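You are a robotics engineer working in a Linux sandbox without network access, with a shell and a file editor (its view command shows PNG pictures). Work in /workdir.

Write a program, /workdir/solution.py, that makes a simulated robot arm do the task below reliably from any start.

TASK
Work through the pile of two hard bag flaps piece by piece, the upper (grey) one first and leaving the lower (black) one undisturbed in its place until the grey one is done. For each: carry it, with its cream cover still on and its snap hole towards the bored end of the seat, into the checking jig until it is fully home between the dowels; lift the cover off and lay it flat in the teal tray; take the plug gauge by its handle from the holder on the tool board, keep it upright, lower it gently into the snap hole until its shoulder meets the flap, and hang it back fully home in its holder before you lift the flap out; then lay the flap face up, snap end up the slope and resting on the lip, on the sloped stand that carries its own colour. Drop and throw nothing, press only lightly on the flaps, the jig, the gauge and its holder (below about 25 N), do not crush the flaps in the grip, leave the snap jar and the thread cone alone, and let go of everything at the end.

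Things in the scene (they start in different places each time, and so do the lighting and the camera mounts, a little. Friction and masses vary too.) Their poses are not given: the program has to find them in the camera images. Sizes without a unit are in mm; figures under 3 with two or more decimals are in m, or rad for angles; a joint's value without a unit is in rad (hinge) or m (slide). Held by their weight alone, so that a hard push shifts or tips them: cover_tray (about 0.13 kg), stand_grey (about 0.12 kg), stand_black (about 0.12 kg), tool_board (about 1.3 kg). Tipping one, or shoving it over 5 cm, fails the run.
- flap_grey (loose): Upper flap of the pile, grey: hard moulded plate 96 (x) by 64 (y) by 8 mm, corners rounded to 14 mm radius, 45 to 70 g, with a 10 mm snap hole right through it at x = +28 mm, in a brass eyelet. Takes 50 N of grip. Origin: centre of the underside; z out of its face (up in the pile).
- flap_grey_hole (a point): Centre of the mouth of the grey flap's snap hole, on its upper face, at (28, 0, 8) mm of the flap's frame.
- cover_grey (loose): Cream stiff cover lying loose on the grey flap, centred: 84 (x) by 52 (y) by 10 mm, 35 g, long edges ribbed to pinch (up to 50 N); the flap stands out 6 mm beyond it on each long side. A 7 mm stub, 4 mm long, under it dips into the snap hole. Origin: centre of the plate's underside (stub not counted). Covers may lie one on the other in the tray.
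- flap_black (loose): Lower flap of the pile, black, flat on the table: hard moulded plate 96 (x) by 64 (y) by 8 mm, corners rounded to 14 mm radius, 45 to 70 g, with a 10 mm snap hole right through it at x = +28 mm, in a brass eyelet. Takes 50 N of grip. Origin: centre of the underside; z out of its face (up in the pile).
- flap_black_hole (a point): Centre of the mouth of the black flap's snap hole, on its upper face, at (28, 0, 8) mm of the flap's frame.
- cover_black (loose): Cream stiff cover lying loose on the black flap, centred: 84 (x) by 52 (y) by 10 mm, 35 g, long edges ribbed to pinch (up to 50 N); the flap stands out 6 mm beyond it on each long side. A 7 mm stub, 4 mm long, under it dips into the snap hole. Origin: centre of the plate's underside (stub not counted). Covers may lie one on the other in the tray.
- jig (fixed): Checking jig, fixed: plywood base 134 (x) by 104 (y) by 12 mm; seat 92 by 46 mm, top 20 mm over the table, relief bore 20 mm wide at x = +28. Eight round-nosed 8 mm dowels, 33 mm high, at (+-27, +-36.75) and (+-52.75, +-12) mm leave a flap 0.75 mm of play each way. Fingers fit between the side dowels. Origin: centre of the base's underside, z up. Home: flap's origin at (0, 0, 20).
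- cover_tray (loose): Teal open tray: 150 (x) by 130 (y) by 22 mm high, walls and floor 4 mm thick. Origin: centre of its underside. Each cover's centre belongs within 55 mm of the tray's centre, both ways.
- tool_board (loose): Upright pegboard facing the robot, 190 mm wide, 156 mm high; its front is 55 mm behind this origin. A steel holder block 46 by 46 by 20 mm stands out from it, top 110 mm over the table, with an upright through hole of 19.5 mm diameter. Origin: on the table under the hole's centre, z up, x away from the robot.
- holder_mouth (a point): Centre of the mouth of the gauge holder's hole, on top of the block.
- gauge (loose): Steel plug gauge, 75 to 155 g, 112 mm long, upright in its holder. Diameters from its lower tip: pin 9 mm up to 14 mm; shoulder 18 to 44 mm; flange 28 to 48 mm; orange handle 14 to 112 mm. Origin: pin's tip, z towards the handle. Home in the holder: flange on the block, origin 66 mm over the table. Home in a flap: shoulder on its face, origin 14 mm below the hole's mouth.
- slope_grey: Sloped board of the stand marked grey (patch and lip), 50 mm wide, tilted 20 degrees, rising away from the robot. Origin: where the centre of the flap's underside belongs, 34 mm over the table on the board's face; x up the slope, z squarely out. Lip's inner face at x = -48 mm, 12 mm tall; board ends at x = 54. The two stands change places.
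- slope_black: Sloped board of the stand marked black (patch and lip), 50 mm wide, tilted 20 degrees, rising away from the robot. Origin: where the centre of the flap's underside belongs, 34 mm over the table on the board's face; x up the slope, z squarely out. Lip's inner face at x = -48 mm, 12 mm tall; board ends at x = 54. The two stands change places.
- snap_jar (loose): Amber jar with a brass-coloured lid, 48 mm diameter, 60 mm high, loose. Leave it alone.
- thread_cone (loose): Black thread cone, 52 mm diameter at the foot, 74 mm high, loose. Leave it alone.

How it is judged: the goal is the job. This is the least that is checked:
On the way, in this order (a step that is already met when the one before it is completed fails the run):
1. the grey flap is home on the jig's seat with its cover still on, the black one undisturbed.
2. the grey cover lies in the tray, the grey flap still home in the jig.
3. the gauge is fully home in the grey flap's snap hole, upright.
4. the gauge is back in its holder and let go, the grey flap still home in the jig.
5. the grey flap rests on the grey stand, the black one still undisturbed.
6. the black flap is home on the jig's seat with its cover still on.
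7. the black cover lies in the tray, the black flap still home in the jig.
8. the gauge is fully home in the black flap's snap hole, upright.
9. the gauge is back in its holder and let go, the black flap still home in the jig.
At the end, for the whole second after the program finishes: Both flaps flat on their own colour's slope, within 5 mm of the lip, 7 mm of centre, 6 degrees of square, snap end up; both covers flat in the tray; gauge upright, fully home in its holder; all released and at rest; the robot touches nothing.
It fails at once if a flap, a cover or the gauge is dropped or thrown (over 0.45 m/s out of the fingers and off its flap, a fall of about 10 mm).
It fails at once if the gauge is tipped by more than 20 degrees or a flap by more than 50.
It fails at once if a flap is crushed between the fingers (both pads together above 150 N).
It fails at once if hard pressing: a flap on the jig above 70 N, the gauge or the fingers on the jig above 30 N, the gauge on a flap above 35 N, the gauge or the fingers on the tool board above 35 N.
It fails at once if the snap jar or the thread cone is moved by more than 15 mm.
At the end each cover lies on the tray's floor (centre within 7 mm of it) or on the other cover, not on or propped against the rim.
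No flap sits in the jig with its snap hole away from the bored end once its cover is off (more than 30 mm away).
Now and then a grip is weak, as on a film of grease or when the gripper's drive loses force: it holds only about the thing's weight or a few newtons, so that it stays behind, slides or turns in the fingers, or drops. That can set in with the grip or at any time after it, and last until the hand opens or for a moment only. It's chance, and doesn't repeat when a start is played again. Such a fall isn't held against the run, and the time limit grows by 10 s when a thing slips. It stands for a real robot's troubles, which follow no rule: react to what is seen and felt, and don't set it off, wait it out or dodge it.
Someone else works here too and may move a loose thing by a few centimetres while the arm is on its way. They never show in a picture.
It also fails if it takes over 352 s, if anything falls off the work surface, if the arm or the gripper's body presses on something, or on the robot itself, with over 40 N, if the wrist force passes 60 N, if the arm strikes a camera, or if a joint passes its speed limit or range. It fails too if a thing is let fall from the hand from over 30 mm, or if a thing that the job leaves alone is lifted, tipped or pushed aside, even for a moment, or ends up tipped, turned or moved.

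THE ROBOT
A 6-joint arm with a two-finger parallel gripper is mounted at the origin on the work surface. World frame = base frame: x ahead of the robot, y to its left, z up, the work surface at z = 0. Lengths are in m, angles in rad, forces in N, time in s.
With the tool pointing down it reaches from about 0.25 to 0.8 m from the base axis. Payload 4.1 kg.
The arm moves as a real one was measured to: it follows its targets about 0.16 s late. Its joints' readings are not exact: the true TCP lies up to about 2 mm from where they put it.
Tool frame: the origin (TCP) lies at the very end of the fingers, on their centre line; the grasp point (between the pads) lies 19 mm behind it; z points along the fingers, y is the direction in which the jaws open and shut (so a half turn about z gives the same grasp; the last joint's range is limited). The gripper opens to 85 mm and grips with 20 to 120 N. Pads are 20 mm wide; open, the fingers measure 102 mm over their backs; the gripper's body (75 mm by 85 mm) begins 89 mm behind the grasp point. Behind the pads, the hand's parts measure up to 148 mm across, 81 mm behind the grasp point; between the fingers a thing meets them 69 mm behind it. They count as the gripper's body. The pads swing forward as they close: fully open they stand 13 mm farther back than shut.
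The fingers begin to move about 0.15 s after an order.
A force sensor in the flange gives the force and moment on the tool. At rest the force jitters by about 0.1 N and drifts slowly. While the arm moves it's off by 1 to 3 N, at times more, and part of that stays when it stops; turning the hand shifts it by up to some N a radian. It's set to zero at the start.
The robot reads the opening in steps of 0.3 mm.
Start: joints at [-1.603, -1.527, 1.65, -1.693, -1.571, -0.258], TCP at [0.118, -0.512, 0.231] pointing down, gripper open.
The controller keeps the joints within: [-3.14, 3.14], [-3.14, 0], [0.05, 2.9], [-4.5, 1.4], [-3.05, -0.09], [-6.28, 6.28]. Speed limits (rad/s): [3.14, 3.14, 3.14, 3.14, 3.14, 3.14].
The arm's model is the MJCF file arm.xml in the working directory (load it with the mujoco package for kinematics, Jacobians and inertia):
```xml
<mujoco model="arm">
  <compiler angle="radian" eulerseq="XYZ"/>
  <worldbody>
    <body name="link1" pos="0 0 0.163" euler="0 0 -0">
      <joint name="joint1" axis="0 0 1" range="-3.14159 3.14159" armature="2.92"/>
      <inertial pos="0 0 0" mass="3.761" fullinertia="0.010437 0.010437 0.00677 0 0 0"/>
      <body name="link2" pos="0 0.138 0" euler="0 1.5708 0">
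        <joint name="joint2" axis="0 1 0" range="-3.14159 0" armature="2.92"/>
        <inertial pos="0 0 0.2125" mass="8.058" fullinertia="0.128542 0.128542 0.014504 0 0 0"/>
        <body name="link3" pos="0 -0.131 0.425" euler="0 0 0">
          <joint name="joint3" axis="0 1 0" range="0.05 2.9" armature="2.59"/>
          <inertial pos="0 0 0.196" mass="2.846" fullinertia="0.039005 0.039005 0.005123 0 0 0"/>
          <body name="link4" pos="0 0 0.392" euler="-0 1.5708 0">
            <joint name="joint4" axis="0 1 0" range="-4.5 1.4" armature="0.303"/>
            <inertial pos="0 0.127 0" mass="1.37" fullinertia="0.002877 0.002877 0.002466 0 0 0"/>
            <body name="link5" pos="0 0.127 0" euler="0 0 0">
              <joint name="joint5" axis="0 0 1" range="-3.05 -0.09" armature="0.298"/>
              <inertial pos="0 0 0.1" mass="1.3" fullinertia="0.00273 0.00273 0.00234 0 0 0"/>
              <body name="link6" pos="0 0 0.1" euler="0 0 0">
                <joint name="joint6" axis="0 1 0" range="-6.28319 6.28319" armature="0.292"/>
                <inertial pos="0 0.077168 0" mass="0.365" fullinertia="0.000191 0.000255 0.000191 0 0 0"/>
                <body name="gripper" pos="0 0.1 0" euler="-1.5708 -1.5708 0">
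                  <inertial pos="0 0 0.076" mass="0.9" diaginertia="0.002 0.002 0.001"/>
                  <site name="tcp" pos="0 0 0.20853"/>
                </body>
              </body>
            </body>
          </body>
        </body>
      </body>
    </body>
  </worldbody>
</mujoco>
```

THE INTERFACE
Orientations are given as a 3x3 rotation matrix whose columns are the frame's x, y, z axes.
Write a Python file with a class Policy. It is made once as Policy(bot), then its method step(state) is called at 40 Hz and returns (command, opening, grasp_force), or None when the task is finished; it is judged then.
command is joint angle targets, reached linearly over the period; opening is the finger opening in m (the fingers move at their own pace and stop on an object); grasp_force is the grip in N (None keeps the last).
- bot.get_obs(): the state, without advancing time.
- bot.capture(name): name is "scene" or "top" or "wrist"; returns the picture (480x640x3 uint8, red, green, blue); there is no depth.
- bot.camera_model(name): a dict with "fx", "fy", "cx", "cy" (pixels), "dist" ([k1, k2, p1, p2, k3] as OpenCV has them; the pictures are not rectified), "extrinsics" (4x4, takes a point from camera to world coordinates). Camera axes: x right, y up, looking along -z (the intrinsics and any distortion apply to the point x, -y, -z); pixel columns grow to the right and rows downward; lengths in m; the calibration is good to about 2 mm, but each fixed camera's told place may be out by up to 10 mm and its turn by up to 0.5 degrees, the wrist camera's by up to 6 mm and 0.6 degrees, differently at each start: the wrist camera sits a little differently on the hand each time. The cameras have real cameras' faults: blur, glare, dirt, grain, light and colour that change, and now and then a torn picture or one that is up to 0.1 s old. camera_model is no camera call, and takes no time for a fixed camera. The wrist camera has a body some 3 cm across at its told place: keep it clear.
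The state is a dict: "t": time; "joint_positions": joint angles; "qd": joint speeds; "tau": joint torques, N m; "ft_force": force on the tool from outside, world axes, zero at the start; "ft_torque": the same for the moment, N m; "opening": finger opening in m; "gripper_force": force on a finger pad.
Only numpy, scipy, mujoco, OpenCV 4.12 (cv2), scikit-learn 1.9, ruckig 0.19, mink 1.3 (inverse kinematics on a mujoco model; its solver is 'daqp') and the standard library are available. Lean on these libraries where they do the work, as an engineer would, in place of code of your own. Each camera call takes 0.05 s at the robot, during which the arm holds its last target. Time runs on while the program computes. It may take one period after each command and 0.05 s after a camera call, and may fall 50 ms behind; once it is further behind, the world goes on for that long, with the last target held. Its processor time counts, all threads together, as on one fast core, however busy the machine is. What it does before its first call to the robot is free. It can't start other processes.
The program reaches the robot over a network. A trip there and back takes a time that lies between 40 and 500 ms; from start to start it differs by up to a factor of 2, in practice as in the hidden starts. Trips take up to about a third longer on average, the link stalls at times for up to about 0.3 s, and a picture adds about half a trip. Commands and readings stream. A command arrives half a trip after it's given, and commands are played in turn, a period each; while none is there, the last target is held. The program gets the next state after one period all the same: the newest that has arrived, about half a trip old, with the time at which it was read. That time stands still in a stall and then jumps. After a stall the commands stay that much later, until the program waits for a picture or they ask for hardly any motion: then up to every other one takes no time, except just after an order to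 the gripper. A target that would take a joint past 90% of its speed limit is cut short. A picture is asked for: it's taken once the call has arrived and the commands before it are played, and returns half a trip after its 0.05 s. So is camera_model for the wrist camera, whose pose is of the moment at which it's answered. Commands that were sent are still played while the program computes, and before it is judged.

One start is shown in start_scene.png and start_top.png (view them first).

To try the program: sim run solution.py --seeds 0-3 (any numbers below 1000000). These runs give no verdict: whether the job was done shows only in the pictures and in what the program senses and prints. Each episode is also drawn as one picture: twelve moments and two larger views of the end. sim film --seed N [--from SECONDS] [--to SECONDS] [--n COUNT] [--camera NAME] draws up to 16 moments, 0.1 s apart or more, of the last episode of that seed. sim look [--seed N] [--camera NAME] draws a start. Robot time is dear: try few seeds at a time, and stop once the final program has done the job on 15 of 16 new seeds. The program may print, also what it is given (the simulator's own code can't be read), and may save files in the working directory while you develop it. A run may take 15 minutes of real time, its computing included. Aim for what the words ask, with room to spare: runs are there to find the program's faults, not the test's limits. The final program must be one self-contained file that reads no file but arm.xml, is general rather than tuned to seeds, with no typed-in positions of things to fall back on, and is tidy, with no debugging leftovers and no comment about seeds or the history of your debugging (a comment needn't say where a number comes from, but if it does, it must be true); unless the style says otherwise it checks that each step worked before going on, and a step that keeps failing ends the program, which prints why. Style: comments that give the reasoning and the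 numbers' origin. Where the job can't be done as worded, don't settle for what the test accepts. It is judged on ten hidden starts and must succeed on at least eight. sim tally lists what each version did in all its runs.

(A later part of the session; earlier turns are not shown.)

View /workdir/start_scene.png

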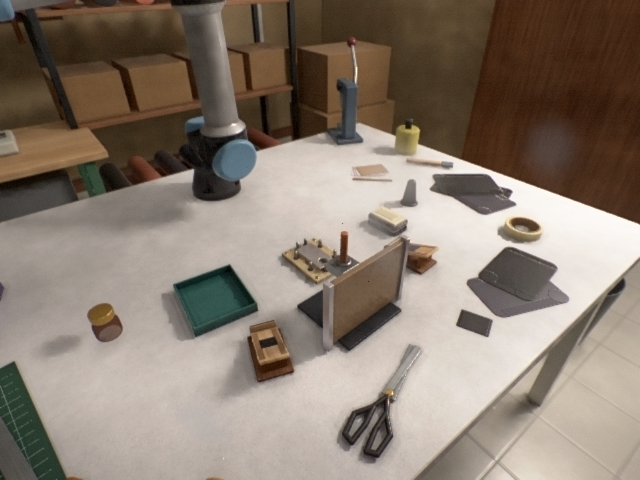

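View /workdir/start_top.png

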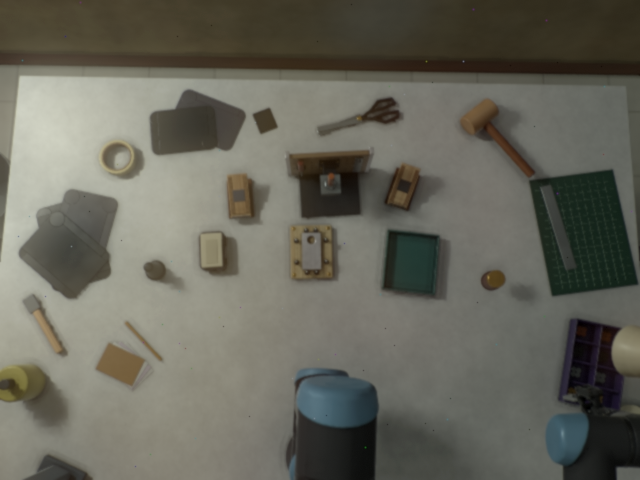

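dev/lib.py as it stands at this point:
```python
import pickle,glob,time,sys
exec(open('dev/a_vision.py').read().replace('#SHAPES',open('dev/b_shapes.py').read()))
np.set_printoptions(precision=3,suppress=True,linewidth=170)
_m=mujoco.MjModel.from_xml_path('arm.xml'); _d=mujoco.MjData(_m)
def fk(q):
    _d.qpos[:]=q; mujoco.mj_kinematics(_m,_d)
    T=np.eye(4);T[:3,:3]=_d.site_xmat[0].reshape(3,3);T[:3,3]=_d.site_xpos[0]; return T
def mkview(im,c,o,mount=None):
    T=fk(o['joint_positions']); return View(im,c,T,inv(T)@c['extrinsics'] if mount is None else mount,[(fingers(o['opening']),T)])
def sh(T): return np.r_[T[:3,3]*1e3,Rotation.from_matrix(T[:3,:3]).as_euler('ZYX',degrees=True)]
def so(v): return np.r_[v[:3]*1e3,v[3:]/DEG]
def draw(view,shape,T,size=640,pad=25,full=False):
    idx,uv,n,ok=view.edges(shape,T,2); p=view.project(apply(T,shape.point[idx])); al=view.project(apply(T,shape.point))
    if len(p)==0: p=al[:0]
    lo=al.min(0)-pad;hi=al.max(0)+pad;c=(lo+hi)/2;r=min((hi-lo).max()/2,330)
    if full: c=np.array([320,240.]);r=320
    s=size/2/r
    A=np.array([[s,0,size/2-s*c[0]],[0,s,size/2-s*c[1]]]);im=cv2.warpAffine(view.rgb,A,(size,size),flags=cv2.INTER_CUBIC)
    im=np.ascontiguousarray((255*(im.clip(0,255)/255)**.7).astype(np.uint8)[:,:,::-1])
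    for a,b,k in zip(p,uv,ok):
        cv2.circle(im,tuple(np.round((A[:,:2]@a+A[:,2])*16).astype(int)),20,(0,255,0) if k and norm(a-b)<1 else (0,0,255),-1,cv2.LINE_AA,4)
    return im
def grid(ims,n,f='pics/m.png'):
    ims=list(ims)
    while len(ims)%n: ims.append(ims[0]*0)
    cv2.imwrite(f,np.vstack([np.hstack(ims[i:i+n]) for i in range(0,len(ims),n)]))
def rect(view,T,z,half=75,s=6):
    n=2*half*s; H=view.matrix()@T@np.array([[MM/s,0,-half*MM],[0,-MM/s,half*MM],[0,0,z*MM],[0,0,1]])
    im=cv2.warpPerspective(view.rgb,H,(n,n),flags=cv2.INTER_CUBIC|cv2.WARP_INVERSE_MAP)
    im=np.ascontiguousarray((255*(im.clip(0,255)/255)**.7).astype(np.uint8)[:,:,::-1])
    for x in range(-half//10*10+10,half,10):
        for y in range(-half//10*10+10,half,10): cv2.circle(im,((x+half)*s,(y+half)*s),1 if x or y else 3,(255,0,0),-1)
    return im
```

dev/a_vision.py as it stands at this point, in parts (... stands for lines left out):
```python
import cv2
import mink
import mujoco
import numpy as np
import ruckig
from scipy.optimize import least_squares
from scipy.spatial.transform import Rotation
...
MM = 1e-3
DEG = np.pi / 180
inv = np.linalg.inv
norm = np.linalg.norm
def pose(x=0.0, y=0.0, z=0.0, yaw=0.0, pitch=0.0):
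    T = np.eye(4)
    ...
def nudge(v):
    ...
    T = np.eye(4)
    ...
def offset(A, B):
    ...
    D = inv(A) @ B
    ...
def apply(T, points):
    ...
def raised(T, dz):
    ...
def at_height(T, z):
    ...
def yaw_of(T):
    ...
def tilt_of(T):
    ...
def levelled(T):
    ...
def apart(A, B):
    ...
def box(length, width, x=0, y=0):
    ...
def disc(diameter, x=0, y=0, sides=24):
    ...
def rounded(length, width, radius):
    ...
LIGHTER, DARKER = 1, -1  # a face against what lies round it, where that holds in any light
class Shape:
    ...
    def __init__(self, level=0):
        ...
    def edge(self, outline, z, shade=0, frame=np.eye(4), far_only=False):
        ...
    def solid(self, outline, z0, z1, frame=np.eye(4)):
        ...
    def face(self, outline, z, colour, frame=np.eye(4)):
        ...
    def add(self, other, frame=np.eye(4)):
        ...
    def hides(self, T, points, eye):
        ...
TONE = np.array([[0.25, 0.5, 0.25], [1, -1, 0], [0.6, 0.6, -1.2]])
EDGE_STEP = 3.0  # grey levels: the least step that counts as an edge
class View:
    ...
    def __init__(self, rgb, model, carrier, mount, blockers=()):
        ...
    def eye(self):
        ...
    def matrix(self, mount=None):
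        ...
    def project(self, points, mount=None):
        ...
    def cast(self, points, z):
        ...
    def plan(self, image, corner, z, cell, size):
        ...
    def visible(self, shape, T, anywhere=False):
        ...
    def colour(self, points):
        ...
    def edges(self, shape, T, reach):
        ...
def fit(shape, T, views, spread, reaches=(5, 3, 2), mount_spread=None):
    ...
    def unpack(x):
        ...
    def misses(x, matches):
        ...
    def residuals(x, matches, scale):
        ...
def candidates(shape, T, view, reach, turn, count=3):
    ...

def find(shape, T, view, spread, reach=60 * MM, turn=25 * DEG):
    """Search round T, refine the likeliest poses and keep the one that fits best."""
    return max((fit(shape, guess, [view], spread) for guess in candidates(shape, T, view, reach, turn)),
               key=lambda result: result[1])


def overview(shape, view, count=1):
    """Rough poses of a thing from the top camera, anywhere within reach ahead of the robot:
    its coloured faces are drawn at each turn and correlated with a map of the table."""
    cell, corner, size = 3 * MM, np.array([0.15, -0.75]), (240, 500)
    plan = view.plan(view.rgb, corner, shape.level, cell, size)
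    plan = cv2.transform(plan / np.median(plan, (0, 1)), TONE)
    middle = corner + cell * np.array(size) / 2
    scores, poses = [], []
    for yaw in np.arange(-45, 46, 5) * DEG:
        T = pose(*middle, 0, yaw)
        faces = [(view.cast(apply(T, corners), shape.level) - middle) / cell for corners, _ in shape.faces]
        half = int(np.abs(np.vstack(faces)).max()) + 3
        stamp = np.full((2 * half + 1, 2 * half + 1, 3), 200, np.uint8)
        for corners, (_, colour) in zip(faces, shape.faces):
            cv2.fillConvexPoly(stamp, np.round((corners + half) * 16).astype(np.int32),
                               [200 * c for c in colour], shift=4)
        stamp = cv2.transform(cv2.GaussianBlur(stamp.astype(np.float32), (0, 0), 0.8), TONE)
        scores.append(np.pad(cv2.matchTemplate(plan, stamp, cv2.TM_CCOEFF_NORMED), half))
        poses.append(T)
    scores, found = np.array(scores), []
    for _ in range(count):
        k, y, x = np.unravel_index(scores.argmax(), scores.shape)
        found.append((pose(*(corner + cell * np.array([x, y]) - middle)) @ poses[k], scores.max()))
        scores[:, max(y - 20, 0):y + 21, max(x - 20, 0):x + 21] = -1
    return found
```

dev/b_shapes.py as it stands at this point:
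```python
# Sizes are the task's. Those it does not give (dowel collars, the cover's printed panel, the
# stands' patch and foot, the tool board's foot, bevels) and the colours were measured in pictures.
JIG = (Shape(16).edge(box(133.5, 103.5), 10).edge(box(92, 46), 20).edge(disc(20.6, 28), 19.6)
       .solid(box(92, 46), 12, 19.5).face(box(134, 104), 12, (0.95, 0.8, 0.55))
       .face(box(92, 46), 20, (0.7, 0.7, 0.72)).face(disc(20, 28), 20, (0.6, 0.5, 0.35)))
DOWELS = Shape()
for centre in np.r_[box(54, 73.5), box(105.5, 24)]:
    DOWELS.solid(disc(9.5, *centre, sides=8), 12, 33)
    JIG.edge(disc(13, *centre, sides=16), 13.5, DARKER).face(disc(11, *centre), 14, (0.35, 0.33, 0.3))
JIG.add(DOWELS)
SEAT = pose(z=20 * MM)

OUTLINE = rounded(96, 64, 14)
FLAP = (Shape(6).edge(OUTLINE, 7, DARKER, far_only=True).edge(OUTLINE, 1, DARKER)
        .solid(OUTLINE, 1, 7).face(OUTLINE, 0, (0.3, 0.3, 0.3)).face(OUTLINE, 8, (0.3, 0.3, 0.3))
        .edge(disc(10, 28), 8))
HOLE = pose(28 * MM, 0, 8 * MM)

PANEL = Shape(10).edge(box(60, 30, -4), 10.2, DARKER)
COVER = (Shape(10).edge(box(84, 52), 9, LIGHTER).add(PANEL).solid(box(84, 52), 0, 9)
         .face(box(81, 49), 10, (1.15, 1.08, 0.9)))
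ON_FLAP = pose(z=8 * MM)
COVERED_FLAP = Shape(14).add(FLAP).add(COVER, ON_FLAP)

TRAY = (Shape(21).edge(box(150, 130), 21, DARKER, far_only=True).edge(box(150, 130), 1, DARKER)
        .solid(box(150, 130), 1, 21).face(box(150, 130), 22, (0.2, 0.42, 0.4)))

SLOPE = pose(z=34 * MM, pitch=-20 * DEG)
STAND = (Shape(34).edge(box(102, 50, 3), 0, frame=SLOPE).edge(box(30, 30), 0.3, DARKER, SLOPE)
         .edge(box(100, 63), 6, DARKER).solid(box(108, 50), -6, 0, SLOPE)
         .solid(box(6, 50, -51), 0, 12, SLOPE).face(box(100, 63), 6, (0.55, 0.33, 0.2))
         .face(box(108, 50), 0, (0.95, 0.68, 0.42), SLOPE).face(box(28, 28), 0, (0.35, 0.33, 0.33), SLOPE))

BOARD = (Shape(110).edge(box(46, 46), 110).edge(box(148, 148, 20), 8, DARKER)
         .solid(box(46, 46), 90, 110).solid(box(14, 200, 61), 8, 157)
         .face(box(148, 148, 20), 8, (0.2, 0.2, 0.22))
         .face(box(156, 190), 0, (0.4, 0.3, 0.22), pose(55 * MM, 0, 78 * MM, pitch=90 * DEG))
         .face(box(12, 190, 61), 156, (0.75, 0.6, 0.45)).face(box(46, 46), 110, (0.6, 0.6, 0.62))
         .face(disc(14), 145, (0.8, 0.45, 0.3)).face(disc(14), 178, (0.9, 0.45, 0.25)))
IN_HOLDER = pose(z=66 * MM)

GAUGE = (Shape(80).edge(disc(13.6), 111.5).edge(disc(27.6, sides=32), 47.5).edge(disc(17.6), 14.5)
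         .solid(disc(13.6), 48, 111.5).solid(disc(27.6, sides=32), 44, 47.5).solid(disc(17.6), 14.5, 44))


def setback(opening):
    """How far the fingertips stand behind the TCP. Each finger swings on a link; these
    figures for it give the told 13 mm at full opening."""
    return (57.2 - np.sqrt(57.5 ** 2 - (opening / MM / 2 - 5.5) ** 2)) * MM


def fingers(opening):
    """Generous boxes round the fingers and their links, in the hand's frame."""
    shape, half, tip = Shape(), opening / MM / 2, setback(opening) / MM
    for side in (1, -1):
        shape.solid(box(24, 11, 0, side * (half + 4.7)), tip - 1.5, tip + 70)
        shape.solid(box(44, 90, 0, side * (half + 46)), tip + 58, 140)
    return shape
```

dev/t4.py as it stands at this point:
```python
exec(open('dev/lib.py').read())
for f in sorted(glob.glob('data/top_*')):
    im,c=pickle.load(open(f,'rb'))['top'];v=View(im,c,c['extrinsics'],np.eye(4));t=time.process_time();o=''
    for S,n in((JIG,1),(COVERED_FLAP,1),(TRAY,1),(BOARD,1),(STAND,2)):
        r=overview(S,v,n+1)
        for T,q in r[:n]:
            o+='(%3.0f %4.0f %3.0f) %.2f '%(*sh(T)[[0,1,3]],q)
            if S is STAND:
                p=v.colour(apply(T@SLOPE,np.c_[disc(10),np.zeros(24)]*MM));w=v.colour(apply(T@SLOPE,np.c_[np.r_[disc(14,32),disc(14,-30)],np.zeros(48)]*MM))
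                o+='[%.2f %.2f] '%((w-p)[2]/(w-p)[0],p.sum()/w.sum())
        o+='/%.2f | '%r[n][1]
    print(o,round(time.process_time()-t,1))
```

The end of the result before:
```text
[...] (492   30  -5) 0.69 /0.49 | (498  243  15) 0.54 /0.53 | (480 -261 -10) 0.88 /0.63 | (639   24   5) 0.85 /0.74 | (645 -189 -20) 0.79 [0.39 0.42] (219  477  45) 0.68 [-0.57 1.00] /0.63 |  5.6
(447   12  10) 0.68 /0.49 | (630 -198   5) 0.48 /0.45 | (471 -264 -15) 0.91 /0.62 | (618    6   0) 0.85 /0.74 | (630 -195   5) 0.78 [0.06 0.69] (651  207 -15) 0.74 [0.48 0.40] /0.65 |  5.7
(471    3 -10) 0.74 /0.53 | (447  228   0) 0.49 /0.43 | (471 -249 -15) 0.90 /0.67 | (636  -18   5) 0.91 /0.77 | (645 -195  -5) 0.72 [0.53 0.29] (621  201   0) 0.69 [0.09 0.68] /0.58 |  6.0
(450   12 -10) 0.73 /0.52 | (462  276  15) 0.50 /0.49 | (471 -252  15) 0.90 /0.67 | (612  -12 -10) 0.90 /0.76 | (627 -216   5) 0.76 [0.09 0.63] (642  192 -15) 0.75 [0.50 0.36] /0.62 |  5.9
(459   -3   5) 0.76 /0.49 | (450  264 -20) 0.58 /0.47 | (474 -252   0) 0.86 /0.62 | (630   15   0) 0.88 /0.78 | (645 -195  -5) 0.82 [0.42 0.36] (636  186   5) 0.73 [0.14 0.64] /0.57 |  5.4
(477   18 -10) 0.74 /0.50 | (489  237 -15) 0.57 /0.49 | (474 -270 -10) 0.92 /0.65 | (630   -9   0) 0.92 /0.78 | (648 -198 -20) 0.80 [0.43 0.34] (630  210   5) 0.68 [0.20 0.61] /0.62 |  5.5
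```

```bash
cd /workdir; python - <<'E'
s=open('dev/a_vision.py').read()
s=s[:s.index('def overview')]+'''def overview(shape, view, taken=()):
    """Rough pose of a thing from the top camera, anywhere within reach ahead of the robot but
    not on the poses `taken`: its coloured faces are drawn at each turn and correlated with a
    map of the table. Returns the pose and the correlation."""
    def detail(rgb):
        # Broad changes of brightness are mostly shadow and glare.
        tone = cv2.transform(rgb, TONE)
        return tone - cv2.GaussianBlur(tone, (0, 0), SG) * np.float32([HP, HC, HC])

    cell, corner, size = 3 * MM, np.array([0.2, -0.66]), (220, 440)
    plan = view.plan(view.rgb, corner, shape.level, cell, size)
    plan = detail(plan / np.median(plan, (0, 1)))
    places = corner + cell * np.dstack(np.meshgrid(*map(np.arange, size)))
    free = norm(places, axis=2) < 0.8
    for T in taken:
        free &= norm(places - T[:2, 3], axis=2) > 85 * MM
    middle, found = places.mean((0, 1)), []
    for yaw in np.arange(-35, 36, 7) * DEG:
        faces = [(view.cast(apply(pose(*middle, 0, yaw), corners), shape.level) - middle) / cell
                 for corners, _ in shape.faces]
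        half = np.abs(np.vstack(faces)).max(0).astype(int) + PAD
        stamp = np.full((*(2 * half[::-1] + 1), 3), 200, np.uint8)
        for corners, (_, colour) in zip(faces, shape.faces):
            cv2.fillConvexPoly(stamp, np.round((corners + half) * 16).astype(np.int32),
                               [200 * c for c in colour], shift=4)
        stamp = detail(cv2.GaussianBlur(stamp.astype(np.float32), (0, 0), 0.9))
        score = cv2.matchTemplate(plan, stamp, cv2.TM_CCOEFF_NORMED)
        score = np.pad(score, half[::-1, None]) * free
        found.append((pose(*places.reshape(-1, 2)[score.argmax()], 0, yaw), score.max()))
    return max(found, key=lambda result: result[1])
'''
open('dev/a_vision.py','w').write(s)
s=open('dev/b_shapes.py').read()
s=s.replace(""".solid(OUTLINE, 1, 7).face(OUTLINE, 0, (0.3, 0.3, 0.3)).face(OUTLINE, 8, (0.3, 0.3, 0.3))
        .edge""",".solid(OUTLINE, 1, 7).edge")
s=s.replace("""(Shape(10).edge(box(84, 52), 9, LIGHTER).add(PANEL).solid(box(84, 52), 0, 9)
         .face(box(81, 49), 10, (1.15, 1.08, 0.9)))""","Shape(10).edge(box(84, 52), 9, LIGHTER).add(PANEL).solid(box(84, 52), 0, 9)")
s=s.replace("ON_FLAP)\n\n","""ON_FLAP)
PILE = (Shape(30).face(rounded(93, 61, 13), 26, (0.35, 0.35, 0.35))
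        .face(box(81, 49), 36, (1.15, 1.08, 0.9)).face(box(57, 27, -4), 36, (1.06, 1.0, 0.83)))

""")
open('dev/b_shapes.py','w').write(s)
E
cat > dev/t4.py <<'E'
exec(open('dev/lib.py').read())
SG,HP,HC,PAD=map(float,sys.argv[1:5]);PAD=int(PAD);R=[]
for f in sorted(glob.glob('data/top_*')):
    im,c=pickle.load(open(f,'rb'))['top'];v=View(im,c,c['extrinsics'],np.eye(4));t=time.process_time();taken=[];r=[]
    for S in(TRAY,BOARD,JIG,STAND,STAND,PILE):
        T,q=overview(S,v,taken);taken.append(T);r.append((q,overview(S,v,taken)[1],*sh(T)[:2]))
    R.append(r)
R=np.array(R);print(sys.argv[1:],'min',R[...,0].min(0),'margin',(R[...,0]-R[...,1]).min(0),'spread',np.ptp(abs(R[...,2:]),axis=0).max(1),(time.process_time()-t)/2)
E
for a in "3 1 0.5 4" "3 0.8 0 4" "6 0.9 0.5 5" "6 0.9 0 7"; do OPENBLAS_NUM_THREADS=1 python dev/t4.py $a & done; wait
```

```text
['3', '1', '0.5', '4'] min [0.659 0.533 0.619 0.781 0.738 0.647] margin [0.304 0.307 0.309 0.002 0.323 0.269] spread [39. 39. 51. 51. 42. 66.] 2.4404035565000015
['6', '0.9', '0', '7'] min [0.756 0.679 0.637 0.786 0.74  0.596] margin [0.268 0.333 0.355 0.007 0.261 0.161] spread [39. 39. 51. 51. 42. 66.] 2.409191333999999
['6', '0.9', '0.5', '5'] min [0.716 0.699 0.585 0.738 0.692 0.576] margin [0.24  0.359 0.306 0.011 0.262 0.24 ] spread [39. 39. 51. 51. 42. 66.] 2.421882842499997
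['3', '0.8', '0', '4'] min [0.756 0.671 0.703 0.843 0.801 0.644] margin [0.365 0.359 0.392 0.002 0.322 0.235] spread [39. 39. 51. 51. 42. 66.] 2.399769123999995
```

```bash
cd /workdir; sed -i 's/(0, 0), SG) \* np.float32(\[HP, HC, HC\])/(0, 0), 3) * np.float32([0.85, 0.2, 0.2])/; s/+ PAD$/+ 4/' dev/a_vision.py
cat > dev/d_job.py <<'E'


# ---------------------------------------------------------------- the job

def spread(x, y, z, roll, pitch, yaw):
    """How far a pose may be off, in mm and degrees."""
    return np.array([x * MM, y * MM, z * MM, roll * DEG, pitch * DEG, yaw * DEG])


FLAT = spread(5, 5, 0, 0, 0, 5)
FLAT_NEARLY = spread(5, 5, 0.5, 0, 0, 5)
ANYHOW = spread(10, 10, 10, 10, 10, 10)
SEEN = 0.55  # share of a shape's edge points that must fit for it to count as seen
TRIES = 4


class Item:
    """A thing to pick up: `width` across the pads, with the fingertips `tips` above its origin.
    `slack` is how far it can sit from where a sound grip should have it."""

    def __init__(self, name, shape, width, tips, slack, where):
        self.name, self.shape, self.width, self.slack, self.pose = name, shape, width * MM, slack, where
        self.hold = pose(z=tips * MM - setback(self.width))
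        self.top = shape.point[:, 2].max()
        self.strayed = False


class Job:
    def __init__(self, bot):
        self.bot, self.arm = bot, Arm(bot)
        self.held = self.grip = None  # the item in the fingers and its pose in the hand's frame
        self.jig = self.tray = self.board = self.pile = self.stands = None

    def run(self):
        yield from self.attempt("find everything", self.survey)
        yield from self.attempt("calibrate on the jig", self.calibrate)
        gauge = Item("gauge", GAUGE, 14, 64, spread(1, 0.3, 0.1, 0, 0.05, 0), self.board @ IN_HOLDER)
        for colour, height, side in (("grey", 18 * MM, 1), ("black", 0, -1)):
            slack = spread(1, 0.5, 0.1, 0, 0.1, 0.5)
            flap = Item(f"{colour} flap", COVERED_FLAP, 64, -3.5 if height else 2, slack, raised(self.pile, height))
            yield from self.attempt(f"seat the {flap.name}", self.seat, flap, height)
            cover = Item(f"{colour} cover", COVER, 52, 2, slack, flap.pose @ ON_FLAP)
            yield from self.attempt(f"stow the {cover.name}", self.stow, cover, side)
            flap = Item(flap.name, FLAP, 64, -3.5, slack, flap.pose)
            yield from self.attempt(f"gauge the {flap.name}", self.plug, gauge, flap)
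            yield from self.attempt("hang up the gauge", self.hang, gauge)
            yield from self.attempt(f"lay out the {flap.name}", self.lay_out, flap, colour)

    def attempt(self, title, step, *args):
        for _ in range(TRIES):
            try:
                for _ in step(*args):
                    if self.held and self.arm.state["opening"] < self.held.width - 4 * MM:
                        self.lose()
                    yield
                print(f"{self.arm.state['t']:5.1f} s  {title}: done")
                return
            except Setback as setback:
                print(f"{self.arm.state['t']:5.1f} s  {title}: {setback}")
        raise Setback(f"could not {title} in {TRIES} tries")

    def lose(self):
        item, self.held = self.held, None
        item.pose, item.strayed = self.arm.hand() @ self.grip, True
        raise Setback(f"the {item.name} slipped out of the fingers")

    # ------------------------------------------------------------ getting about and seeing

    def travel(self, goal, height=0.0):
        """Up, across and down."""
        arm, pace = self.arm, CARRY if self.held else FREE
        start = arm.target
        height = max(height, start[2, 3], goal[2, 3])
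        yield from arm.move(at_height(start, height), pace)
        if abs(start[1, 3] - goal[1, 3]) > 110 * MM and height < 195 * MM:
            for T in (start, goal):
                yield from arm.move(pose(min(T[0, 3], self.jig[0, 3]), T[1, 3], height, yaw_of(T)), pace)
        yield from arm.move(at_height(goal, height), pace)
        yield from arm.move(goal, pace)

    def look_past(self):
        """A picture in which to find something other than what is held."""
        view = yield from self.arm.look()
        if self.held:
            view.blockers.append((self.held.shape, view.carrier @ self.grip @ np.diag([1.06, 1.06, 1, 1])))
        return view

    def spot(self, name, shape, where, vantage, height=0.0):
        """Find a thing near `where`, with the hand at `where @ vantage`; follow it if it was moved."""
        for _ in range(TRIES):
            yield from self.travel(where @ vantage, height)
            view = yield from self.look_past()
            found, share = find(shape, where, view, FLAT)
            LOG('spot', name, view, shape, found, share, where)
            if share > SEEN:
                if apart(found, where) < 12 * MM:
                    return found, view
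                where = found
        raise Setback(f"cannot see the {name}")

    def locate(self, item):
        """Measure an item from straight above, where its height does not matter, and again with the
        open fingers just over it, where the arm's own errors drop out. Together they give its height."""
        self.arm.opening = OPEN
        for _ in range(TRIES):
            if item.shape is GAUGE:
                self.board, first = yield from self.spot("tool board", BOARD_WITH_GAUGE, self.board, pose(-60 * MM, 0, 185 * MM))
                item.pose = fit(GAUGE, self.board @ IN_HOLDER, [first], spread(1, 1, 0, 0, 0, 0), (3, 2))[0]
            else:
                item.pose, first = yield from self.spot(item.name, item.shape, item.pose, pose(-50 * MM, 0, 60 * MM))
            yield from self.travel(item.pose @ pose(z=item.top - 3 * MM))
            second = yield from self.arm.look()
            for view in (first, second):
                view.blockers.append((DOWELS, self.jig))
            freedom = FLAT_NEARLY * [1, 1, 1, 1, 1, item.shape is not GAUGE]
            found, _ = fit(item.shape, item.pose, [first, second], freedom)
            share = fit(item.shape, found, [second], 0.02 * freedom, (2,))[1]
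            LOG('locate', item.name, second, item.shape, found, share, item.pose)
            if share > SEEN:
                item.pose = found
                return
        raise Setback(f"the {item.name} looks different from above and from close by")

    # ------------------------------------------------------------ handling

    def take(self, item):
        arm = self.arm
        yield from arm.open(item.width + 14 * MM)
        yield from arm.move(item.pose @ item.hold, CLOSE)
        yield from arm.settle()
        if not (yield from arm.close_on(item.width)):
            yield from self.let_go(item)
            raise Setback(f"no firm grip on the {item.name}")
        self.held, self.grip = item, inv(item.hold)
        yield from arm.move(raised(arm.target, 5 * MM), CLOSE)
        slip = yield from self.check_grip()
        if slip > 1.5 * MM:
            yield from arm.feel(item.pose @ item.hold, GENTLE)
            yield from self.let_go(item)
            raise Setback(f"the {item.name} slid in the fingers")

    def check_grip(self):
        """Look at what is held and update its pose in the hand; returns how far it has shifted."""
        item = self.held
        for _ in range(3):
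            view = yield from self.arm.look()
            view.blockers.append((DOWELS, self.jig))
            expected = view.carrier @ self.grip
            found, share = fit(item.shape, expected, [view], item.slack, (3, 2))
            LOG('grip', item.name, view, item.shape, found, share, expected)
            if share > SEEN:
                self.grip = inv(view.carrier) @ found
                return norm(apply(found, item.shape.point) - apply(expected, item.shape.point), axis=1).max()
        return np.inf

    def hand_for(self, where, above=0.0):
        """The hand's pose that puts the held item `above` over `where`, along that pose's z."""
        return where @ pose(z=above) @ inv(self.grip)

    def lower(self, home, mouth, lead):
        """Lower the held item until it is felt to rest at `home`. `mouth` is the range of heights
        over home in which it could catch on an edge, so it is felt through that too."""
        arm, hover = self.arm, self.arm.target
        yield from arm.move(self.hand_for(home, mouth[0]), CLOSE)
        yield from arm.settle()
        if (yield from arm.feel(self.hand_for(home, mouth[1]), lead)):
            trouble = "caught on the way in"
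        else:
            yield from arm.move(self.hand_for(home, 1.8 * MM), CLOSE)
            yield from arm.settle()
            if (yield from arm.feel(self.hand_for(home, -2.5 * MM), GENTLE)):
                print('      touch', so(offset(home, arm.hand() @ self.grip)))  #DEV
                return
            trouble = "met nothing firm"
        print('      touch', so(offset(home, arm.hand() @ self.grip)))  #DEV
        yield from arm.move(hover, CLOSE)
        raise Setback(f"the {self.held.name} {trouble}")

    def let_go(self, item, gap=12 * MM):
        self.held = None
        yield from self.arm.open(item.width + gap)
        yield from self.arm.move(self.arm.target @ pose(z=item.top - item.hold[2, 3] + 12 * MM), CARRY)
        self.arm.opening = OPEN

    def confirm(self, item, home, distance, angle):
        """Check that an item that was let go lies at `home`."""
        yield from self.arm.open(OPEN)
        for _ in range(3):
            view = yield from self.arm.look()
            view.blockers.append((DOWELS, self.jig))
            item.pose, share = fit(item.shape, home, [view], FLAT * [1, 1, 1, 1, 1, item.shape is not GAUGE])
            LOG('confirm', item.name, view, item.shape, item.pose, share, home)
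            miss = offset(home, item.pose)
            if share > SEEN and norm(miss[:3]) < distance and norm(miss[3:]) < angle:
                return view
        item.strayed = True
        raise Setback(f"the {item.name} does not lie where it was put")

    # ------------------------------------------------------------ the steps

    def survey(self):
        model = self.bot.camera_model("top")
        view = View(self.bot.capture("top"), model, np.array(model["extrinsics"]), np.eye(4))
        poses = []
        for name, shape in (("tray", TRAY), ("tool board", BOARD), ("jig", JIG), ("stands", STAND),
                            ("second stand", STAND), ("pile", PILE)):
            where, score = overview(shape, view, poses)
            LOG('top', name, view, JIG if shape is PILE else shape, where, score, where)
            if score < 0.45:
                raise Setback(f"cannot see the {name}")
            poses.append(where)
            yield
        self.tray, self.board, self.jig, *stands, self.pile = poses
        print('      blackness', [blackness(view, T) for T in stands])  #DEV
        self.stands = dict(zip(("grey", "black"), sorted(stands, key=lambda T: blackness(view, T))))

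    def calibrate(self):
        arm, jig, views, sightings = self.arm, self.jig, [], []
        arm.opening = OPEN
        for turn, back, height in ((-90, 25, 130), (-90, 20, 55), (90, 20, 55), (90, 45, 130),
                                   (0, 40, 130), (0, 10, 45)):
            yield from self.travel(jig @ pose(yaw=turn * DEG) @ pose(-back * MM, 0, height * MM))
            for _ in range(3):
                view = yield from arm.look()
                found, share = find(JIG, jig, view, spread(10, 10, 5, 0.5, 0.5, 5), 40 * MM, 15 * DEG)
                LOG('cal', 'jig', view, JIG, found, share, jig)
                if share > SEEN:
                    break
            else:
                raise Setback("cannot see the jig")
            views.append(view)
            sightings.append(inv(view.carrier @ view.mount) @ found)
            jig = at_height(levelled(found), 0)

        def disagreement(x):
            return np.concatenate([offset(jig @ nudge(x[:6]), view.carrier @ arm.mount @ nudge(x[6:]) @ seen)
                                   * [1, 1, 0.3, 0.02, 0.02, 0.05] for view, seen in zip(views, sightings)]
                                  + [x[2:5], 0.03 * x[6:]])

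        x = least_squares(disagreement, np.zeros(12)).x
        jig = at_height(levelled(jig @ nudge(x[:6])), 0)
        yield from arm.open(0)
        yield from arm.move(jig @ SEAT @ pose(z=2.8 * MM), CLOSE)
        yield from arm.settle()
        touched = yield from arm.feel(jig @ SEAT @ pose(z=-3.5 * MM), GENTLE)
        jig = at_height(jig, arm.hand()[2, 3] - SEAT[2, 3])
        yield from arm.move(raised(arm.target, 30 * MM), CARRY)
        if not touched:
            raise Setback("the fingertips did not meet the seat")
        for view in views:
            view.mount = arm.mount @ nudge(x[6:])
        jig, share = fit(JIG, jig, views, spread(5, 5, 0, 0.3, 0.3, 3), (5, 3, 2, 2), spread(5, 5, 5, 0.5, 0.5, 0.5))
        print('      cal', sh(jig), share, so(offset(arm.mount, views[0].mount)))  #DEV
        if share < SEEN:
            raise Setback("the pictures of the jig disagree")
        arm.mount = views[0].mount
        jig = levelled(jig @ SEAT) @ inv(SEAT)
        shift = pose(*jig[:3, 3] - self.jig[:3, 3])
        self.jig, self.tray, self.board, self.pile = jig, shift @ self.tray, shift @ self.board, shift @ self.pile
        self.stands = {colour: shift @ T for colour, T in self.stands.items()}

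    def seat(self, flap, height):
        home = self.jig @ SEAT
        if not self.held:
            yield from self.locate(flap)
            self.pile = raised(flap.pose, -height)
            yield from self.take(flap)
        yield from self.travel(self.hand_for(home, 22 * MM))
        yield from self.check_grip()
        yield from self.lower(home, (14 * MM, 8.5 * MM), BRISK)
        yield from self.let_go(flap)
        yield from self.confirm(flap, home, 1.8 * MM, 2.5 * DEG)

    def stow(self, cover, side):
        if not self.held:
            yield from self.locate(cover)
            yield from self.take(cover)
        self.tray, _ = yield from self.spot("tray", TRAY, self.tray, pose(yaw=-90 * DEG) @ pose(-25 * MM, 0, 80 * MM))
        home = self.tray @ pose(side * 32.3 * MM, 0, 6.4 * MM, -90 * DEG, -3.3 * DEG)
        yield from self.travel(raised(self.hand_for(home), 24 * MM))
        yield from self.check_grip()
        yield from self.lower(home, (16 * MM, 7 * MM), BRISK)
        yield from self.let_go(cover, 4 * MM)
        yield from self.confirm(cover, home, 8 * MM, 8 * DEG)

    def plug(self, gauge, flap):
        if not self.held:
            yield from self.locate(flap)
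            yield from self.locate(gauge)
            yield from self.take(gauge)
            yield from self.arm.move(raised(self.arm.target, 48 * MM), CLOSE)
        home = pose(*(flap.pose @ HOLE)[:2, 3], self.jig[2, 3] + 14 * MM, yaw_of(self.board))
        yield from self.travel(self.hand_for(home, 19 * MM))
        yield from self.check_grip()
        yield from self.lower(home, (15.5 * MM, 11.5 * MM), GENTLE)
        LOG('in', 'gauge', (yield from self.arm.look()), GAUGE, self.arm.hand() @ self.grip, 1, home)
        yield from self.arm.move(raised(self.arm.target, 20 * MM), CLOSE)

    def hang(self, gauge):
        self.board, _ = yield from self.spot("tool board", EMPTY_BOARD, self.board, pose(-45 * MM, 0, 118 * MM) @ inv(self.grip))
        home = self.board @ IN_HOLDER
        yield from self.travel(self.hand_for(home, 50 * MM))
        yield from self.check_grip()
        yield from self.lower(home, (32 * MM, 27.5 * MM), GENTLE)
        yield from self.let_go(gauge)
        yield from self.confirm(gauge, home, 2 * MM, 3 * DEG)

    def lay_out(self, flap, colour):
        arm = self.arm
        if not self.held:
            yield from self.locate(flap)
            yield from self.take(flap)
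            yield from arm.move(raised(arm.target, 14 * MM), CLOSE)
        outwards = 85 if self.stands[colour][1, 3] > self.board[1, 3] else -70
        stand, first = yield from self.spot(f"{colour} stand", STAND, self.stands[colour], pose(-35 * MM, outwards * MM, 75 * MM))
        print('      blackness', blackness(first, stand))  #DEV
        yield from self.travel(self.hand_for(stand @ SLOPE @ pose(-40 * MM), 30 * MM))
        second = yield from self.look_past()
        stand2, share = fit(STAND, stand, [first, second], FLAT_NEARLY)
        LOG('near', 'stand', second, STAND, stand2, share, stand)
        self.stands[colour] = stand2
        home = stand2 @ SLOPE
        yield from arm.move(self.hand_for(home @ pose(3 * MM), 18 * MM), CARRY)
        yield from self.check_grip()
        yield from arm.move(self.hand_for(home @ pose(3 * MM), 2.5 * MM), CLOSE)
        yield from self.lower(home, (2.5 * MM, 1.8 * MM), GENTLE)
        yield from self.let_go(flap)
        view = yield from self.confirm(flap, home, 3 * MM, 3 * DEG)
        yield from arm.move(pose(*arm.target[:2, 3], 90 * MM, yaw_of(arm.target)), FREE)


def blackness(view, stand):
    """Against the wood round it, the grey patch lacks only red; the black one lacks blue as well.
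    Glare and the light's strength cancel in the ratio."""
    def colour(outline):
        return view.colour(apply(stand @ SLOPE, np.c_[outline, np.zeros(len(outline))] * MM))

    lack = colour(np.r_[disc(14, 32), disc(14, -30)]) - colour(disc(10))
    return lack[2] / max(lack[0], 1.0)


class Policy:
    def __init__(self, bot):
        job = Job(bot)
        self.arm, self.script = job.arm, job.run()

    def step(self, state):
        self.arm.state = state
        try:
            next(self.script)
        except StopIteration:
            return None
        except Setback as setback:
            print(f"Stopped: {setback}")
            return None
        return self.arm.command, self.arm.opening, GRIP
E
python - <<'E'
s=open('dev/b_shapes.py').read()
s=s.replace("14.5, 44))\n","14.5, 44))\nBOARD_WITH_GAUGE = Shape(110).add(BOARD).add(GAUGE, IN_HOLDER)\nEMPTY_BOARD = Shape(110).add(BOARD).edge(disc(20), 109.8)\n")
open('dev/b_shapes.py','w').write(s)
E
cat > dev/rec.py <<'E'

import pickle,time,traceback
np.set_printoptions(precision=2,suppress=True,linewidth=170)
def sh(T): return np.r_[T[:3,3]*1e3,Rotation.from_matrix(T[:3,:3]).as_euler('ZYX',degrees=True)]
def so(v): return np.r_[v[:3]*1e3,v[3:]/DEG]
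REC=[];TR=[];NOW=[0]
_vi=View.__init__
def _v(s,rgb,model,*a,**k): _vi(s,rgb,model,*a,**k); s.raw=rgb; s.model=model; s.op=TR[-1][7] if TR else .085
View.__init__=_v
def LOG(kind,name,view,shape,T,share,exp):
    nm=lambda sh_:next((k for k,v in globals().items() if v is sh_),None)
    print('   %3d %5.1f %s %s %.2f'%(len(REC),NOW[0],kind,name,share),sh(T)[:4],so(offset(exp,T)))
    REC.append(dict(kind=kind,name=name,t=NOW[0],raw=view.raw,model=view.model,carrier=view.carrier,mount=view.mount,op=view.op,blockers=[(nm(b),w) for b,w in view.blockers],shape=nm(shape),T=T,exp=exp,share=share))
_P=Policy
class Policy(_P):
    def __init__(s,bot):
        s.id=int(abs(bot.camera_model('top')['extrinsics'][0,3])*1e6);print('id',s.id);s.t0=time.time();super().__init__(bot)
    def step(s,st):
        NOW[0]=st['t']
        try: r=super().step(st)
        except Exception: print(traceback.format_exc()); r=None
        TR.append(np.r_[st['t'],s.arm.hand()[:3,3],st['ft_force'],st['opening'],st['gripper_force'],s.arm.target[:3,3],st['ft_torque'],s.arm.opening])
        if r is None: pickle.dump((REC,np.array(TR)),open('data/run_%d.pkl'%s.id,'wb'));print('real',round(time.time()-s.t0))
        return r
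E
cat > dev/build.py <<'E'
import os
s=''.join(open('dev/'+f).read() for f in ('head.py','a_vision.py','c_arm.py','d_job.py')).replace('#SHAPES\n',open('dev/b_shapes.py').read())
open('trial.py','w').write(s+open('dev/rec.py').read())
open('solution.py','w').write(''.join(l for l in s.splitlines(True) if not l.lstrip().startswith('LOG(') and '#DEV' not in l))
E
cat >> dev/lib.py <<'E'
def load(i): return pickle.load(open('data/run_%s.pkl'%i,'rb'))
def rv(r): return View(r['raw'],r['model'],r['carrier'],r['mount'],[(globals()[b] if b else fingers(r['op']),w) for k,(b,w) in enumerate(r['blockers']) if b or k==0])
E
cat > dev/show.py <<'E'
exec(open('dev/lib.py').read())
R,TR=load(sys.argv[1]);ims=[];idx=eval(sys.argv[2]);n=int(sys.argv[3]) if len(sys.argv)>3 else 4
for i in idx:
    if i>=len(R): break
    r=R[i];im=draw(rv(r),globals()[r['shape'] or 'COVERED_FLAP'],r['T'],1800//n,full=len(sys.argv)>4);cv2.putText(im,'%d %s %s %.2f'%(i,r['kind'],r['name'],r['share']),(5,20),0,.6,(0,255,255),2);ims.append(im)
grid(ims,n)
E
touch dev/head.py; python dev/build.py; time sim run trial.py --seeds 1
```

```text
seed 1: ran (77.54 s, 4.17 s of it while the program computed)
  peaks (forces smoothed over 0.04 s; joint_speed as a share of its limit): {'wrist_N': 10.58, 'joint_speed': 0.6}
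  printed:
    id 219820
         0   0.1 top tray 0.82 [ 449. -249.    0.    7.] [0. 0. 0. 0. 0. 0.]
         1   0.7 top tool board 0.71 [608.  15.   0.   7.] [0. 0. 0. 0. 0. 0.]
         2   0.9 top jig 0.71 [470.   6.   0.  -7.] [ 0.  0.  0.  0.  0. -0.]
         3   1.2 top stands 0.86 [617. 237.   0.   0.] [0. 0. 0. 0. 0. 0.]
         4   1.4 top second stand 0.85 [ 632. -174.    0.    0.] [0. 0. 0. 0. 0. 0.]
         5   1.6 top pile 0.79 [455. 291.   0.  21.] [ 0. -0.  0.  0.  0.  0.]
          blackness [np.float32(-0.03480108), np.float32(0.55950797)]
      1.8 s  find everything: done
         6   5.0 cal jig 0.95 [483.92  -6.89  -0.46 -10.03] [ 15.39 -11.09  -0.46   0.65  -0.36  -3.03]
         7   7.0 cal jig 0.95 [483.8   -7.69   0.25 -10.  ] [ 0.01 -0.81  0.25  0.58 -0.3   0.04]
         8  10.3 cal jig 0.91 [475.58 -13.71   0.48 -10.08] [-7.05 -7.36  0.48 -0.18 -0.08 -0.08]
         9  12.4 cal jig 0.98 [475.53 -13.55  -0.64 -10.03] [-0.08  0.14 -0.64  1.   -0.73  0.06]
        10  14.9 cal jig 0.98 [476.48  -5.88  -0.6  -10.1 ] [-0.4   7.72 -0.6   0.99 -0.35 -0.07]
        11  17.2 cal jig 0.94 [476.63  -6.53   0.28 -10.12] [ 0.26 -0.61  0.28  0.65  0.2  -0.02]
          cal [479.69 -10.53  -0.27 -10.71  -0.27   0.49] 0.9205896338563956 [ 4.03  3.07  0.61  0.16  0.14 -0.64]
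     23.9 s  calibrate on the jig: done
        12  26.2 spot grey flap 0.91 [464.99 278.01  17.73  17.73] [ 1.73  3.3   0.    0.    0.   -3.27]
        13  28.3 locate grey flap 0.72 [464.99 278.14  18.67  17.71] [ 0.04  0.12  0.94  0.    0.   -0.01]
        14  31.8 grip grey flap 0.69 [464.77 278.16  23.44  17.6 ] [-0.13  0.08 -0.14 -0.   -0.05 -0.12]
        15  34.8 grip grey flap 0.68 [479.44 -10.78  41.56 -10.68] [-0.03 -0.12 -0.09 -0.    0.03  0.04]
          touch [-0.04  0.    1.32  0.    0.01 -0.  ]
        16  42.6 confirm grey flap 0.78 [478.9  -10.49  19.73 -10.45] [-0.69  0.07  0.    0.    0.    0.26]
     42.9 s  seat the grey flap: done
        17  44.5 spot grey cover 0.91 [479.32 -10.77  27.73 -10.53] [ 0.46 -0.2   0.    0.    0.   -0.08]
        18  46.6 locate grey cover 0.88 [479.21 -10.65  27.44 -10.48] [-0.13  0.1  -0.28  0.    0.    0.05]
        19  50.0 grip grey cover 0.80 [478.97 -10.57  32.37 -10.57] [-0.22  0.02 -0.04  0.   -0.06 -0.09]
        20  53.1 spot tray 0.75 [ 460.8  -267.01   -0.27    8.36] [ 2.06 -1.58  0.    0.    0.    1.36]
        21  55.4 grip grey cover 0.75 [ 492.65 -262.54   30.01  -81.27] [ 0.23 -0.12 -0.11  0.   -0.09  0.37]
          touch [ 0.04  0.03  0.06  0.01 -0.01  0.  ]
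        22  65.8 confirm grey cover 0.77 [ 492.92 -262.18    6.12  -81.74] [-0.11  0.18  0.   -0.    0.   -0.1 ]
     66.1 s  stow the grey cover: done
        23  68.8 spot grey flap 0.34 [479.63 -13.46  19.73  -4.87] [ 1.26 -2.79  0.    0.    0.    5.58]
        24  69.3 spot grey flap 0.31 [479.98 -10.53  19.73 -11.04] [ 1.07  0.16  0.    0.    0.   -0.59]
        25  69.7 spot grey flap 0.32 [479.6  -13.57  19.73  -4.56] [ 1.25 -2.9   0.    0.    0.    5.89]
        26  70.1 spot grey flap 0.32 [479.94 -10.53  19.73 -11.07] [ 1.03  0.15  0.    0.    0.   -0.62]
     70.5 s  gauge the grey flap: cannot see the grey flap
        27  70.6 spot grey flap 0.34 [479.76 -11.89  19.73  -8.25] [ 1.1  -1.22  0.    0.    0.    2.2 ]
        28  71.1 spot grey flap 0.34 [480.9   -7.05  19.73 -18.31] [ 1.35  3.75  0.    0.    0.   -7.86]
        29  71.5 spot grey flap 0.37 [479.69 -11.86  19.73  -8.35] [ 1.02 -1.2   0.    0.    0.    2.1 ]
        30  72.0 spot grey flap 0.34 [480.9   -7.09  19.73 -18.24] [ 1.35  3.71  0.    0.    0.   -7.79]
     72.3 s  gauge the grey flap: cannot see the grey flap
        31  72.5 spot grey flap 0.32 [480.96  -6.86  19.73 -18.63] [ 1.37  3.94  0.    0.    0.   -8.17]
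        32  73.0 spot grey flap 0.34 [479.65 -13.61  19.73  -4.53] [ 1.3  -2.93  0.    0.    0.    5.92]
        33  73.4 spot grey flap 0.34 [479.72 -11.86  19.73  -8.26] [ 1.06 -1.2   0.    0.    0.    2.19]
        34  73.9 spot grey flap 0.36 [479.59 -13.52  19.73  -4.81] [ 1.23 -2.86  0.    0.    0.    5.64]
     74.2 s  gauge the grey flap: cannot see the grey flap
        35  74.3 spot grey flap 0.36 [479.68 -11.86  19.73  -8.28] [ 1.02 -1.21  0.    0.    0.    2.17]
        36  74.8 spot grey flap 0.32 [480.04 -10.53  19.73 -11.02] [ 1.13  0.17  0.    0.    0.   -0.57]
        37  75.2 spot grey flap 0.38 [479.68 -11.9   19.73  -8.3 ] [ 1.02 -1.24  0.    0.    0.    2.15]
        38  75.7 spot grey flap 0.34 [480.9   -7.1   19.73 -18.13] [ 1.35  3.69  0.    0.    0.   -7.68]
     76.0 s  gauge the grey flap: cannot see the grey flap
    Stopped: could not gauge the grey flap in 4 tries
    real 184
seed 1 drawn, picture: /workdir/pics/film_16_1.png
1 run

real	3m13.150s
user	0m0.044s
sys	0m0.013s
```

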